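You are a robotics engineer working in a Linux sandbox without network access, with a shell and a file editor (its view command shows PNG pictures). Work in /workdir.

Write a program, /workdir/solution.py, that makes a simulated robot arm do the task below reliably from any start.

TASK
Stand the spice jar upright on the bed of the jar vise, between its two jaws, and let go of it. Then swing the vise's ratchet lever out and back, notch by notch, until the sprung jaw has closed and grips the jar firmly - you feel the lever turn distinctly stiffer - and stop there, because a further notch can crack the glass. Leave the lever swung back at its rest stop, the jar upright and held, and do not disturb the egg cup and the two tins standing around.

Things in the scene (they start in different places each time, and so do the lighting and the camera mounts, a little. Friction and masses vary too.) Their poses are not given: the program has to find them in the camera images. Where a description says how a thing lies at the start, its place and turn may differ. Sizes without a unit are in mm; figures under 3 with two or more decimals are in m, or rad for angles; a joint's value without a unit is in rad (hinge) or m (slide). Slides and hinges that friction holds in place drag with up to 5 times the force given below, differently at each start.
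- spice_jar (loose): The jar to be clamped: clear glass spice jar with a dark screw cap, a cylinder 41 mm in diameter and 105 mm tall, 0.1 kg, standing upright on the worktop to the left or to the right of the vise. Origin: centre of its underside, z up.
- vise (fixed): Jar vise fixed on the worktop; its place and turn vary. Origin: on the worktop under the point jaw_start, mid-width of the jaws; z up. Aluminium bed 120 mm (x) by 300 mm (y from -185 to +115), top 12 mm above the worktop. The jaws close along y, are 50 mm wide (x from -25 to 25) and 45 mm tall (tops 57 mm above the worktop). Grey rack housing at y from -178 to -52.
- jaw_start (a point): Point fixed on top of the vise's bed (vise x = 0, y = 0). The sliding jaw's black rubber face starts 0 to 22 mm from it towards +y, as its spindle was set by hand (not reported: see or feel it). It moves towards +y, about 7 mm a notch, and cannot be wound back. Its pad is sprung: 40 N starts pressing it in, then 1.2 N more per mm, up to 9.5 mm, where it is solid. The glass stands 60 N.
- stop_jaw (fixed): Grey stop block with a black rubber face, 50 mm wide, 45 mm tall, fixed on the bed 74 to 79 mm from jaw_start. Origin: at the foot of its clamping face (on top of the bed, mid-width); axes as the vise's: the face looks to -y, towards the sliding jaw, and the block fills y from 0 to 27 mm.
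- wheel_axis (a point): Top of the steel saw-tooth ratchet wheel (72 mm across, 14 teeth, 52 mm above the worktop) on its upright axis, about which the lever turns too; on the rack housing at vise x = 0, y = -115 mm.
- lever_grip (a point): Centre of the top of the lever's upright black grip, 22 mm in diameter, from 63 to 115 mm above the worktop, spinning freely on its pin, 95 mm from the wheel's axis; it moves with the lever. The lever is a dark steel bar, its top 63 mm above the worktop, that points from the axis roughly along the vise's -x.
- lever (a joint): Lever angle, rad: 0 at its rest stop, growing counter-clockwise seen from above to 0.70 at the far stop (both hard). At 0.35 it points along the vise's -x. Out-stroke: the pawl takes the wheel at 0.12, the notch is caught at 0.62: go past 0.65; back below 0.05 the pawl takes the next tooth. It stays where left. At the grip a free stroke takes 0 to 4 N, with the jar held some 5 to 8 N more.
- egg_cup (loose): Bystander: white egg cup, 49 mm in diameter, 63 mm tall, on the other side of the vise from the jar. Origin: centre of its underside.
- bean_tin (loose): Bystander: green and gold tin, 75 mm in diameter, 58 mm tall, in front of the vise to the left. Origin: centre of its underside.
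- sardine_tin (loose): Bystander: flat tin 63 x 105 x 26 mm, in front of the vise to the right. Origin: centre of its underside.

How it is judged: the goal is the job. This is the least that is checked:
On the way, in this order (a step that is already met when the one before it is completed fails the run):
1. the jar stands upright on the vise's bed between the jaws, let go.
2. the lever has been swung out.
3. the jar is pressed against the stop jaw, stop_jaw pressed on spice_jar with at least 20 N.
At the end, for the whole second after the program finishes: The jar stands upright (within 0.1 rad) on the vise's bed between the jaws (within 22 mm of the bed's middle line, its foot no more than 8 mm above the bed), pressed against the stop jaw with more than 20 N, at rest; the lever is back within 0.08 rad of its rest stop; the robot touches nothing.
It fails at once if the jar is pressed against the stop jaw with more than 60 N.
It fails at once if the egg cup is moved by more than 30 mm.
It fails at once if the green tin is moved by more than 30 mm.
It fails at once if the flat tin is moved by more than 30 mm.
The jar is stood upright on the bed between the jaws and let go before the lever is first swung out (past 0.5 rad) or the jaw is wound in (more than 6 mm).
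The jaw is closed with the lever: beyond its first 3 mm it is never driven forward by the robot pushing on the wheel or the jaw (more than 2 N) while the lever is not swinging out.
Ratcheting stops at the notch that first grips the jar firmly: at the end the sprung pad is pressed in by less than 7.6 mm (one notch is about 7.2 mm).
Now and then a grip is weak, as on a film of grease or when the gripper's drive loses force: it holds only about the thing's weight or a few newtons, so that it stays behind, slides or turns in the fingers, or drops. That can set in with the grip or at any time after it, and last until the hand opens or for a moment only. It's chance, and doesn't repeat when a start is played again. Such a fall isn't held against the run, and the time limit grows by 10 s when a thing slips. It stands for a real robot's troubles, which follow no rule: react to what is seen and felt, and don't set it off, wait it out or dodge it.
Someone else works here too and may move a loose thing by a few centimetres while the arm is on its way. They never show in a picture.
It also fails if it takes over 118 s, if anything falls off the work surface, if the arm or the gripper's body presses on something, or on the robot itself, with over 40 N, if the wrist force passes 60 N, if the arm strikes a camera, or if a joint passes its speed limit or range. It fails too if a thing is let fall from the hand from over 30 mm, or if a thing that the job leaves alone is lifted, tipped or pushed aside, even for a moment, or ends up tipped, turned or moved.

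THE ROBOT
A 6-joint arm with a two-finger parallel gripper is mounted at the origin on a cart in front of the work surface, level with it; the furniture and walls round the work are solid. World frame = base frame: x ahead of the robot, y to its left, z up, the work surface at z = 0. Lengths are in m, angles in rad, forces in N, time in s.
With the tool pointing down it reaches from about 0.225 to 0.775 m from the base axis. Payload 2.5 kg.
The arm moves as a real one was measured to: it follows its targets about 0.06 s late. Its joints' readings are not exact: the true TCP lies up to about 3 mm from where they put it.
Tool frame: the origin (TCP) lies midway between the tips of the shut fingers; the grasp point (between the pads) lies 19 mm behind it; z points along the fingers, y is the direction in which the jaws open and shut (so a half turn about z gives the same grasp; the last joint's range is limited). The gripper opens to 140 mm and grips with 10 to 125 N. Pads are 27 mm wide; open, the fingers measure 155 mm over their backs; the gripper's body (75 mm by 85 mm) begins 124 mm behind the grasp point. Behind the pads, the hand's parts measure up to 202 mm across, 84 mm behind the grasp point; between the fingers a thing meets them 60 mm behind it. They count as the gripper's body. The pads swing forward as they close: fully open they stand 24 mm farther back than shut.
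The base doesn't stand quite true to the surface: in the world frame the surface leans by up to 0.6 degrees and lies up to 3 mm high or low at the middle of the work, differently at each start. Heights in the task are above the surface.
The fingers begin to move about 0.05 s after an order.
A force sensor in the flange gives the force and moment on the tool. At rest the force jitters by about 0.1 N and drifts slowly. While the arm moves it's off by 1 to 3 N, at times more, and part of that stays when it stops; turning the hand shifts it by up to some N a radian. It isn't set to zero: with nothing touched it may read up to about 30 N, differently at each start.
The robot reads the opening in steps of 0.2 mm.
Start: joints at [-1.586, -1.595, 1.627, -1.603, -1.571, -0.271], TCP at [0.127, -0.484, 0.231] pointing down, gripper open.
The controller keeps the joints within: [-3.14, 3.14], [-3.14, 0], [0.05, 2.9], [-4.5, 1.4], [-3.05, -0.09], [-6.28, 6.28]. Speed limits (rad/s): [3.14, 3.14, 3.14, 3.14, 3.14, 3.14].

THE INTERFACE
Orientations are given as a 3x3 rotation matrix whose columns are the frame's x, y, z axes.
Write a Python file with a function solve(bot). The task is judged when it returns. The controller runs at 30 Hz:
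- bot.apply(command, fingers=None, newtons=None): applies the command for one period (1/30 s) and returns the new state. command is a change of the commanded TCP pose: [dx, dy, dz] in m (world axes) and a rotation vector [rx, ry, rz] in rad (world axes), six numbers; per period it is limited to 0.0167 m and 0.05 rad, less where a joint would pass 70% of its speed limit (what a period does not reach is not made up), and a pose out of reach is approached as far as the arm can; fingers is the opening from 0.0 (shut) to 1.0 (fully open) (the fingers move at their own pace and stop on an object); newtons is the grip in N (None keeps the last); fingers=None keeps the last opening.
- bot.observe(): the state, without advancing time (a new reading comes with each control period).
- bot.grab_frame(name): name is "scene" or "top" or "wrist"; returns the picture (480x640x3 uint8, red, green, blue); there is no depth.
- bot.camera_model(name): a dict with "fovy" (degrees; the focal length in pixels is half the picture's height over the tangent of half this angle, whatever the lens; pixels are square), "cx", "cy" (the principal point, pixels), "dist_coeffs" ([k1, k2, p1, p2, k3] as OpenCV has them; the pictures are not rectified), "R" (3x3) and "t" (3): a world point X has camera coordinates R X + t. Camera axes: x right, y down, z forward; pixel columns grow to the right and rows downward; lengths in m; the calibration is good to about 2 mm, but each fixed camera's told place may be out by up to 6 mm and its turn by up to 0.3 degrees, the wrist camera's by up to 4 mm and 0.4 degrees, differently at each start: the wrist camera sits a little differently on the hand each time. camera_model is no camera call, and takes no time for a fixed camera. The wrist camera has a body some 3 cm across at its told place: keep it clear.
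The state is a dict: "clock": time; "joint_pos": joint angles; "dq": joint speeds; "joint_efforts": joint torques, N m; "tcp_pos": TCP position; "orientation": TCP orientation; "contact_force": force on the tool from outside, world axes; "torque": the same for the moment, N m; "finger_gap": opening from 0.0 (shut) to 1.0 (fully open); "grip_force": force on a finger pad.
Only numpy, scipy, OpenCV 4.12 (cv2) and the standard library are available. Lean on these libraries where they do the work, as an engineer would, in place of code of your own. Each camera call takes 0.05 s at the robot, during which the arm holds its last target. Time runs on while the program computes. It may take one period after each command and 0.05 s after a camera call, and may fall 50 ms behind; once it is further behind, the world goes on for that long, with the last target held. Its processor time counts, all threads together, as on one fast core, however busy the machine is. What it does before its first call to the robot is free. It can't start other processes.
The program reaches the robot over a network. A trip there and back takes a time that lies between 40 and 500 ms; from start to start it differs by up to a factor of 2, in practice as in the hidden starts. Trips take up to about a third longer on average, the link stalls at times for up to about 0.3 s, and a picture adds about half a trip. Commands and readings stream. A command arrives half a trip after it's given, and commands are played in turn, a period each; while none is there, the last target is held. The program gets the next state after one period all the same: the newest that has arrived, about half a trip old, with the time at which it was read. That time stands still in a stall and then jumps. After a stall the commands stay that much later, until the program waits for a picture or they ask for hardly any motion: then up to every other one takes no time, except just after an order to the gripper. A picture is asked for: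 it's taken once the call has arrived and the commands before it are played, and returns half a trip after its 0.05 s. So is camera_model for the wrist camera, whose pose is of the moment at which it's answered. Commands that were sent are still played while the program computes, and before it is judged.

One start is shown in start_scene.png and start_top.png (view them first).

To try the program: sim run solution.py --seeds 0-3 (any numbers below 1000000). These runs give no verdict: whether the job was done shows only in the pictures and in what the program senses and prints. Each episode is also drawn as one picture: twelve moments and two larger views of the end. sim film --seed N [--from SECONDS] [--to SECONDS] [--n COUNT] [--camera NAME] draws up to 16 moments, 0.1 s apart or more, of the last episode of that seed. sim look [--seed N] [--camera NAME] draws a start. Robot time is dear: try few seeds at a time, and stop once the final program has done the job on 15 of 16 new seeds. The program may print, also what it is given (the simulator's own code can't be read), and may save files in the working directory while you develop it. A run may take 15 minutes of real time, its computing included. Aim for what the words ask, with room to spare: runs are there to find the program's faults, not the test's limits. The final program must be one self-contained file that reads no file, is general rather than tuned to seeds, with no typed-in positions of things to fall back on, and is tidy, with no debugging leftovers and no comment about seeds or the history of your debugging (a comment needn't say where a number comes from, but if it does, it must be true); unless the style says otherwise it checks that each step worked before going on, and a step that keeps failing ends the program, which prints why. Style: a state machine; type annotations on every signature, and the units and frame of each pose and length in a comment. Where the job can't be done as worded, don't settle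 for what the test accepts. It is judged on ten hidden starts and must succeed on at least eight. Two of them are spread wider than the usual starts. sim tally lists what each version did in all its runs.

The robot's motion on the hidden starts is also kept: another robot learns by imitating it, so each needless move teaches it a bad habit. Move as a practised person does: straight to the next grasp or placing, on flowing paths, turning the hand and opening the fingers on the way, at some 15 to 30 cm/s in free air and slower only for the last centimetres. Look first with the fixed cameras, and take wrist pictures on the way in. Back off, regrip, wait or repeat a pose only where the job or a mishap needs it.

View /workdir/start_scene.png

View /workdir/start_top.png

```bash
cd /workdir; ls -la; sim --help; sim run --help; sim look --help; sim film --help; nproc; python3 -V
```

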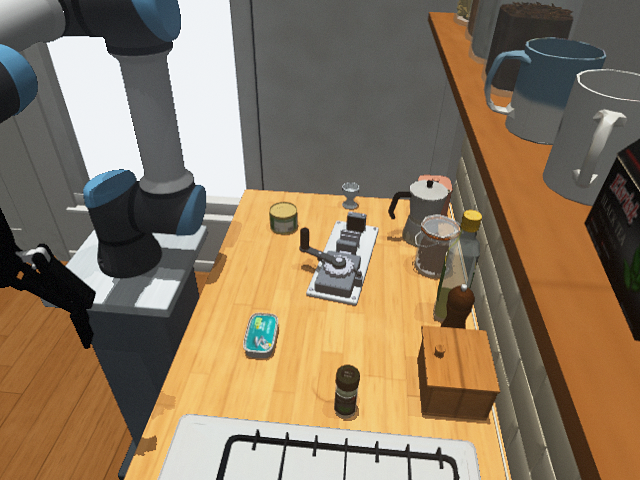

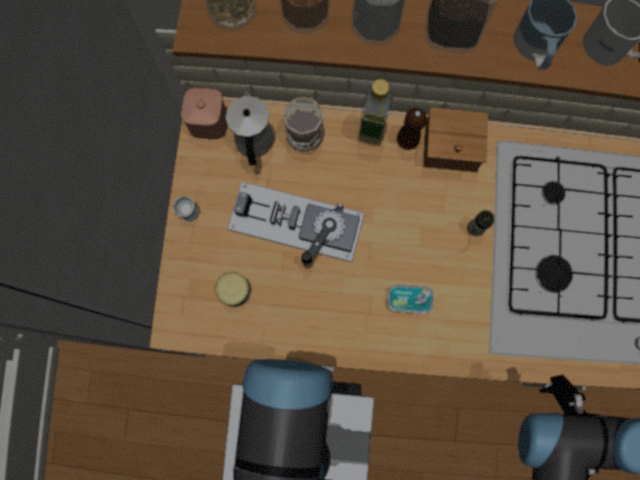

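```text
total 972
drwxr-xr-x  3 agent agent   4096 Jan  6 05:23 .
drwxr-xr-x 23 root  root    4096 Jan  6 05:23 ..
drwxr-xr-x  2 agent agent   4096 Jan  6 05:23 pics
-rw-r--r--  1 agent agent 485545 Jan  1  1970 start_scene.png
-rw-r--r--  1 agent agent 494665 Jan  1  1970 start_top.png
usage: sim [-h] {run,look,film,tally} ...

positional arguments:
  {run,look,film,tally}

options:
  -h, --help            show this help message and exit
usage: sim run [-h] [--seeds SEEDS] [--film] program

positional arguments:
  program

options:
  -h, --help     show this help message and exit
  --seeds SEEDS
  --film
usage: sim look [-h] [--seed SEED] [--camera CAMERA]

options:
  -h, --help       show this help message and exit
  --seed SEED
  --camera CAMERA
usage: sim film [-h] [--seed SEED] [--from START] [--to STOP] [--n N]
                [--camera CAMERA]

options:
  -h, --help       show this help message and exit
  --seed SEED
  --from START
  --to STOP
  --n N
  --camera CAMERA
4
Python 3.13.15
```

```bash
cd /workdir; for s in 1 2 3; do sim look --seed $s; done; sim look --seed 1 --camera wrist; sim look --seed 1 --camera top; ls -la pics; sim tally
```

```text
picture: /workdir/pics/look_1.png
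picture: /workdir/pics/look_2.png
picture: /workdir/pics/look_3.png
picture: /workdir/pics/look_4.png
picture: /workdir/pics/look_5.png
total 2296
drwxr-xr-x 2 agent agent   4096 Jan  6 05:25 .
drwxr-xr-x 3 agent agent   4096 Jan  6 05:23 ..
-rw-r--r-- 1 agent agent 488949 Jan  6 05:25 look_1.png
-rw-r--r-- 1 agent agent 495968 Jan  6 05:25 look_2.png
-rw-r--r-- 1 agent agent 486186 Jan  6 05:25 look_3.png
-rw-r--r-- 1 agent agent 381052 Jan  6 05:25 look_4.png
-rw-r--r-- 1 agent agent 477321 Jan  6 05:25 look_5.png
no runs yet
```

```bash
cd /workdir; mkdir -p data; cat > cap.py <<'E'
import numpy as np, cv2, pickle, time, os
def solve(bot):
    d={}
    s=bot.observe()
    d['s']=s
    for n in ('top','scene','wrist'):
        d[n]=bot.grab_frame(n); d[n+'_m']=bot.camera_model(n)
        print(n,bot.observe()['clock'],d[n+'_m'])
    print(s)
    k=len(os.listdir('/workdir/data'))
    pickle.dump(d,open(f'/workdir/data/s_{time.time():.3f}.pkl','wb'))
E
sim run cap.py --seeds 0-1; ls data
```

View /workdir/pics/look_1.png

View /workdir/pics/look_4.png

View /workdir/pics/look_5.png

```text
seed 0: ran (2.7 s)
  peaks (forces smoothed over 0.04 s; joint_speed as a share of its limit): {'wrist_N': 0.02, 'joint_speed': 0.0}
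  printed:
    top 0.2667 {'fovy': 40.36765622717817, 'cx': 321.52157725765915, 'cy': 236.56462285957855, 'dist_coeffs': array([-0.18937217,  0.        ,  0.        ,  0.        ,  0.        ]), 'R': array([[ 0.0025845 , -0.99999131, -0.00327088],
           [-0.98270794, -0.00193421, -0.18515227],
           [ 0.18514433,  0.00369285, -0.9827044 ]]), 't': array([-0.00827692,  0.49467228,  1.40456909])}
    scene 0.675 {'fovy': 53.60757150456204, 'cx': 319.6626337999992, 'cy': 246.0259605081666, 'dist_coeffs': array([-0.01993475,  0.        ,  0.        ,  0.        ,  0.        ]), 'R': array([[ 0.99757695,  0.06529829, -0.0240074 ],
           [ 0.02092409, -0.61069561, -0.79158894],
           [-0.06635062,  0.78916855, -0.61058217]]), 't': array([-0.45165102,  0.04799708,  1.21152161])}
    wrist 1.2917 {'fovy': 59.094387453449244, 'cx': 311.6684895051556, 'cy': 248.5723942929321, 'dist_coeffs': array([-0.00524696,  0.        ,  0.        ,  0.        ,  0.        ]), 'R': array([[-9.66936039e-01, -2.55017978e-01, -7.26362230e-04],
           [-2.49730393e-01,  9.46302690e-01,  2.05294789e-01],
           [-5.16665035e-02,  1.98688325e-01, -9.78699914e-01]]), 't': array([0.0072871 , 0.46235992, 0.56285148])}
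    {'clock': 0.0, 'joint_pos': array([-1.586316, -1.594512,  1.627236, -1.603488, -1.5708  , -0.271356]), 'dq': array([ 0.00208146, -0.00096115, -0.00373518, -0.00189291, -0.00338049,
           -0.00053256]), 'joint_efforts': array([-7.37513505e-02, -2.24319492e+01, -2.37221182e+01, -2.65404179e+00,
           -1.29230538e-03,  3.03255730e-03]), 'tcp_pos': array([ 0.12650706, -0.48372232,  0.23118574]), 'orientation': array([[ 2.53054603e-01, -9.67451998e-01, -3.17108159e-06],
           [-9.67451997e-01, -2.53054603e-01,  3.23799065e-05],
           [-3.21284620e-05, -5.12601517e-06, -9.99999999e-01]]), 'contact_force': array([ 2.31971015,  4.05147164, -6.7602512 ]), 'torque': array([ 0.13941223, -0.014619  ,  0.03983837]), 'grip_force': 0.0, 'finger_gap': 1.0003142857142857}
seed 1: ran (2.73 s)
  peaks (forces smoothed over 0.04 s; joint_speed as a share of its limit): {'wrist_N': 0.01, 'joint_speed': 0.0}
  printed:
    top 0.2583 {'fovy': 40.36765622717817, 'cx': 321.52157725765915, 'cy': 236.56462285957855, 'dist_coeffs': array([-0.18937217,  0.        ,  0.        ,  0.        ,  0.        ]), 'R': array([[-0.01904018, -0.99981187,  0.00370056],
           [-0.98782109,  0.01823991, -0.1545212 ],
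           [ 0.15442464, -0.0065976 , -0.98798254]]), 't': array([-0.01510027,  0.46170694,  1.41200676])}
    scene 0.6917 {'fovy': 53.60757150456204, 'cx': 319.6626337999992, 'cy': 246.0259605081666, 'dist_coeffs': array([-0.01993475,  0.        ,  0.        ,  0.        ,  0.        ]), 'R': array([[ 0.99837857,  0.05626649, -0.00862071],
           [ 0.02814002, -0.61950297, -0.78448977],
           [-0.04948105,  0.78297519, -0.62008183]]), 't': array([-0.49563097,  0.04808974,  1.19017907])}
    wrist 1.325 {'fovy': 59.094387453449244, 'cx': 311.6684895051556, 'cy': 248.5723942929321, 'dist_coeffs': array([-0.00524696,  0.        ,  0.        ,  0.        ,  0.        ]), 'R': array([[-9.66936015e-01, -2.55018070e-01, -7.26426581e-04],
           [-2.49730496e-01,  9.46302664e-01,  2.05294782e-01],
           [-5.16664596e-02,  1.98688329e-01, -9.78699916e-01]]), 't': array([0.00728341, 0.46235933, 0.56285229])}
    {'clock': 0.0, 'joint_pos': array([-1.586292, -1.594488,  1.6272  , -1.603512, -1.570788, -0.271284]), 'dq': array([-0.00096704,  0.00065211, -0.00288734, -0.00035989,  0.00438174,
            0.00331696]), 'joint_efforts': array([ 2.12239090e-01, -2.27101340e+01, -2.37013866e+01, -2.64087476e+00,
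            2.23768598e-02,  7.07991275e-03]), 'tcp_pos': array([ 0.12652244, -0.48374208,  0.23119428]), 'orientation': array([[ 2.53008165e-01, -9.67464143e-01,  8.26887871e-06],
           [-9.67464143e-01, -2.53008165e-01, -3.80178824e-06],
           [ 5.77018764e-06, -7.03796019e-06, -1.00000000e+00]]), 'contact_force': array([ 0.49088418, -4.15257961, -1.75105191]), 'torque': array([0.01498318, 0.00123449, 0.01332753]), 'grip_force': 0.0, 'finger_gap': 1.0003142857142857}
2 run
s_1799213158.388.pkl
s_1799213159.091.pkl
```

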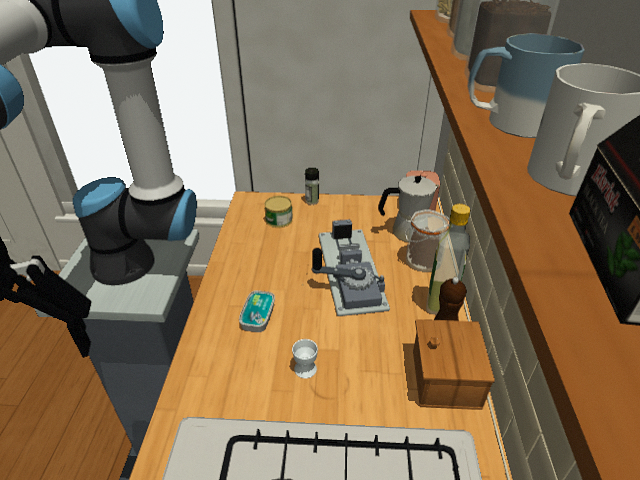

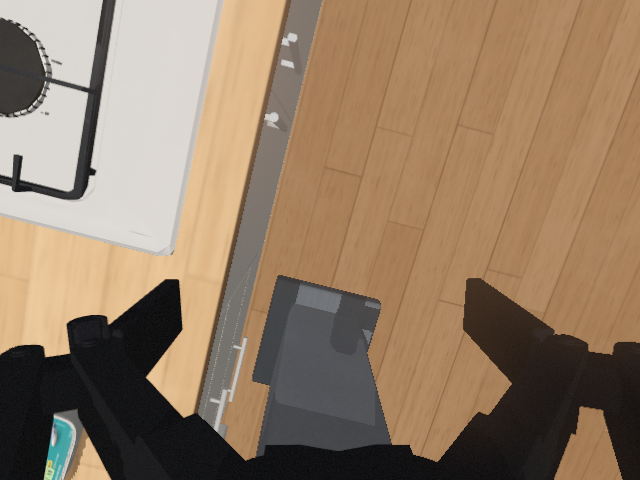

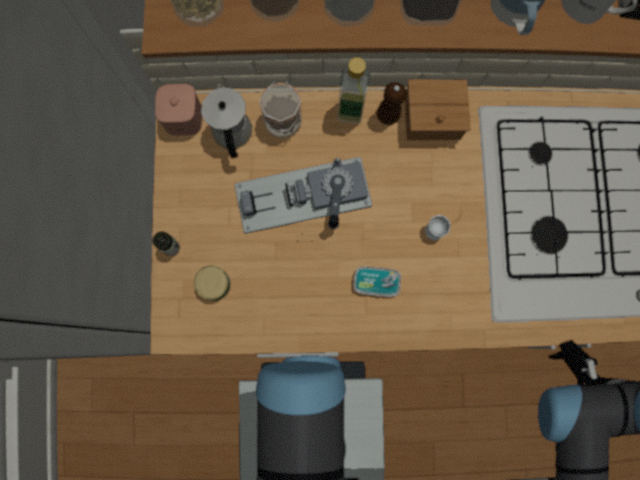

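```bash
cd /workdir; sim run cap.py --seeds 2-19 | grep -E "^seed|wrist [0-9]" | cut -c1-40; ls data | wc -l
cat > lib0.py <<'E'
import numpy as np, cv2, pickle, glob
D=[pickle.load(open(f,'rb')) for f in sorted(glob.glob('/workdir/data/s_*.pkl'))]
def K(m):
    f=240/np.tan(np.radians(m['fovy'])/2); return np.array([[f,0,m['cx']],[0,f,m['cy']],[0,0,1]])
def proj(m,P):
    return cv2.projectPoints(np.asarray(P,float).reshape(-1,3),cv2.Rodrigues(m['R'])[0],m['t'],K(m),m['dist_coeffs'])[0].reshape(-1,2)
def ortho(img,m,z,x0,x1,y0,y1,r):
    xs=np.arange(x1,x0,-r); ys=np.arange(y1,y0,-r)
    X,Y=np.meshgrid(xs,ys,indexing='ij')
    uv=proj(m,np.stack([X,Y,X*0+z],-1)).reshape(*X.shape,2).astype(np.float32)
    return cv2.remap(img,uv[...,0],uv[...,1],cv2.INTER_CUBIC)
def save(n,ims,c):
    while len(ims)%c: ims.append(ims[0]*0)
    cv2.imwrite(n,np.vstack([np.hstack(ims[i:i+c]) for i in range(0,len(ims),c)])[...,::-1])
E
python3 -c "
from lib0 import *
save('pics/a.png',[ortho(d['top'],d['top_m'],0,.2,.85,-.5,.5,.002) for d in D],4)
save('pics/b.png',[d['scene'][130:450,150:550] for d in D],5)
for d in D: print(-d['top_m']['R'].T@d['top_m']['t'],-d['scene_m']['R'].T@d['scene_m']['t'], d['s']['orientation'].T@(-d['wrist_m']['R'].T@d['wrist_m']['t']-d['s']['tcp_pos']))
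print(d['s']['orientation'].T@d['wrist_m']['R'].T)
"
```

View /workdir/pics/a.png

View /workdir/pics/b.png

```text
seed 2: ran (2.5 s)
    wrist 1.1083 {'fovy': 59.09438745344
seed 3: ran (2.65 s)
    wrist 1.2417 {'fovy': 59.09438745344
seed 4: ran (2.5 s)
    wrist 1.1 {'fovy': 59.09438745344924
seed 5: ran (2.75 s)
    wrist 1.325 {'fovy': 59.094387453449
seed 6: ran (3.0 s)
    wrist 1.575 {'fovy': 59.094387453449
seed 7: ran (2.66 s)
    wrist 1.2417 {'fovy': 59.09438745344
seed 8: ran (2.53 s)
    wrist 1.125 {'fovy': 59.094387453449
seed 9: ran (2.43 s)
    wrist 1.0333 {'fovy': 59.09438745344
seed 10: ran (2.64 s)
    wrist 1.2417 {'fovy': 59.09438745344
seed 11: ran (2.78 s)
    wrist 1.3417 {'fovy': 59.09438745344
seed 12: ran (2.33 s)
    wrist 0.9583 {'fovy': 59.09438745344
seed 13: ran (2.34 s)
    wrist 0.9667 {'fovy': 59.09438745344
seed 14: ran (2.26 s)
    wrist 0.8917 {'fovy': 59.09438745344
seed 15: ran (2.54 s)
    wrist 1.15 {'fovy': 59.0943874534492
seed 16: ran (2.69 s)
    wrist 1.2833 {'fovy': 59.09438745344
seed 17: ran (2.85 s)
    wrist 1.425 {'fovy': 59.094387453449
seed 18: ran (3.02 s)
    wrist 1.5833 {'fovy': 59.09438745344
seed 19: ran (2.38 s)
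    wrist 1.0 {'fovy': 59.09438745344924
20
[ 0.23774771 -0.01420306  1.46643742] [ 0.5523654  -0.87420153  0.77146163] [ 0.06803312 -0.00811904 -0.22475409]
[ 0.22609176 -0.0125069   1.47183885] [ 0.52993756 -0.89729111  0.76688449] [ 0.06804841 -0.0081289  -0.22476432]
[ 0.20925802 -0.03288828  1.49233075] [ 0.5237757  -0.89868119  0.77109636] [ 0.06803935 -0.00809888 -0.22477138]
[ 0.21238377 -0.02723451  1.48344543] [ 0.52695682 -0.88387643  0.77765135] [ 0.06803306 -0.00810824 -0.22475477]
[ 0.23639653 -0.01421803  1.46555522] [ 0.54586213 -0.86941821  0.79747482] [ 0.06803913 -0.00811569 -0.22476671]
[ 0.20250033 -0.02942442  1.49034362] [ 0.53684727 -0.87193243  0.76218425] [ 0.06803975 -0.00810551 -0.22474428]
[ 0.22065297 -0.03793679  1.49629796] [ 0.55320168 -0.86651903  0.79482542] [ 0.06804516 -0.00814174 -0.22474189]
[ 0.22008487 -0.01794752  1.46159059] [ 0.51229549 -0.89254184  0.76058259] [ 0.06802754 -0.00812805 -0.22474868]
[ 0.20983397 -0.01608672  1.48946702] [ 0.53151964 -0.8580818   0.77152408] [ 0.06806242 -0.00810064 -0.22477285]
[ 0.20625626 -0.00892707  1.48371181] [ 0.51768239 -0.87289048  0.78954982] [ 0.06803443 -0.00811254 -0.2247339 ]
[ 0.2250081  -0.02601328  1.49818683] [ 0.52185346 -0.87476468  0.76596151] [ 0.06803336 -0.00811716 -0.22477914]
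[ 0.19745727 -0.01330244  1.45870823] [ 0.51404122 -0.86668078  0.79023546] [ 0.06802749 -0.0081006  -0.22472765]
[ 0.19699877 -0.01719761  1.49360364] [ 0.54091446 -0.87409218  0.79044736] [ 0.0680314  -0.00810508 -0.22474674]
[ 0.2345316  -0.03467092  1.47269731] [ 0.5387324  -0.87710303  0.76866973] [ 0.06804818 -0.00810326 -0.22476815]
[ 0.19521646 -0.01538074  1.46121148] [ 0.5318536  -0.87456633  0.77112043] [ 0.06802311 -0.00813418 -0.22472729]
[ 0.20311133 -0.04338773  1.45867086] [ 0.50985921 -0.88571534  0.75702343] [ 0.06803339 -0.00813977 -0.22474454]
[ 0.2196531  -0.02008059  1.46068743] [ 0.53619308 -0.89223018  0.7679406 ] [ 0.06804193 -0.00812164 -0.22475635]
[ 0.20196459 -0.01537242  1.49653712] [ 0.52759359 -0.89481003  0.79242998] [ 0.06802723 -0.00811049 -0.2247792 ]
[ 0.18436117 -0.03101939  1.48703113] [ 0.5299371  -0.8816382   0.79022659] [ 0.06803734 -0.00810639 -0.22473175]
[ 0.19879048 -0.0333279   1.48911588] [ 0.52981844 -0.90176729  0.78123191] [ 0.06804638 -0.00813395 -0.22474555]
[[ 2.09005093e-03 -9.78696549e-01 -2.05301479e-01]
 [ 9.99997557e-01  2.19319888e-03 -2.74865761e-04]
 [ 7.19277146e-04 -2.05300403e-01  9.78698742e-01]]
```

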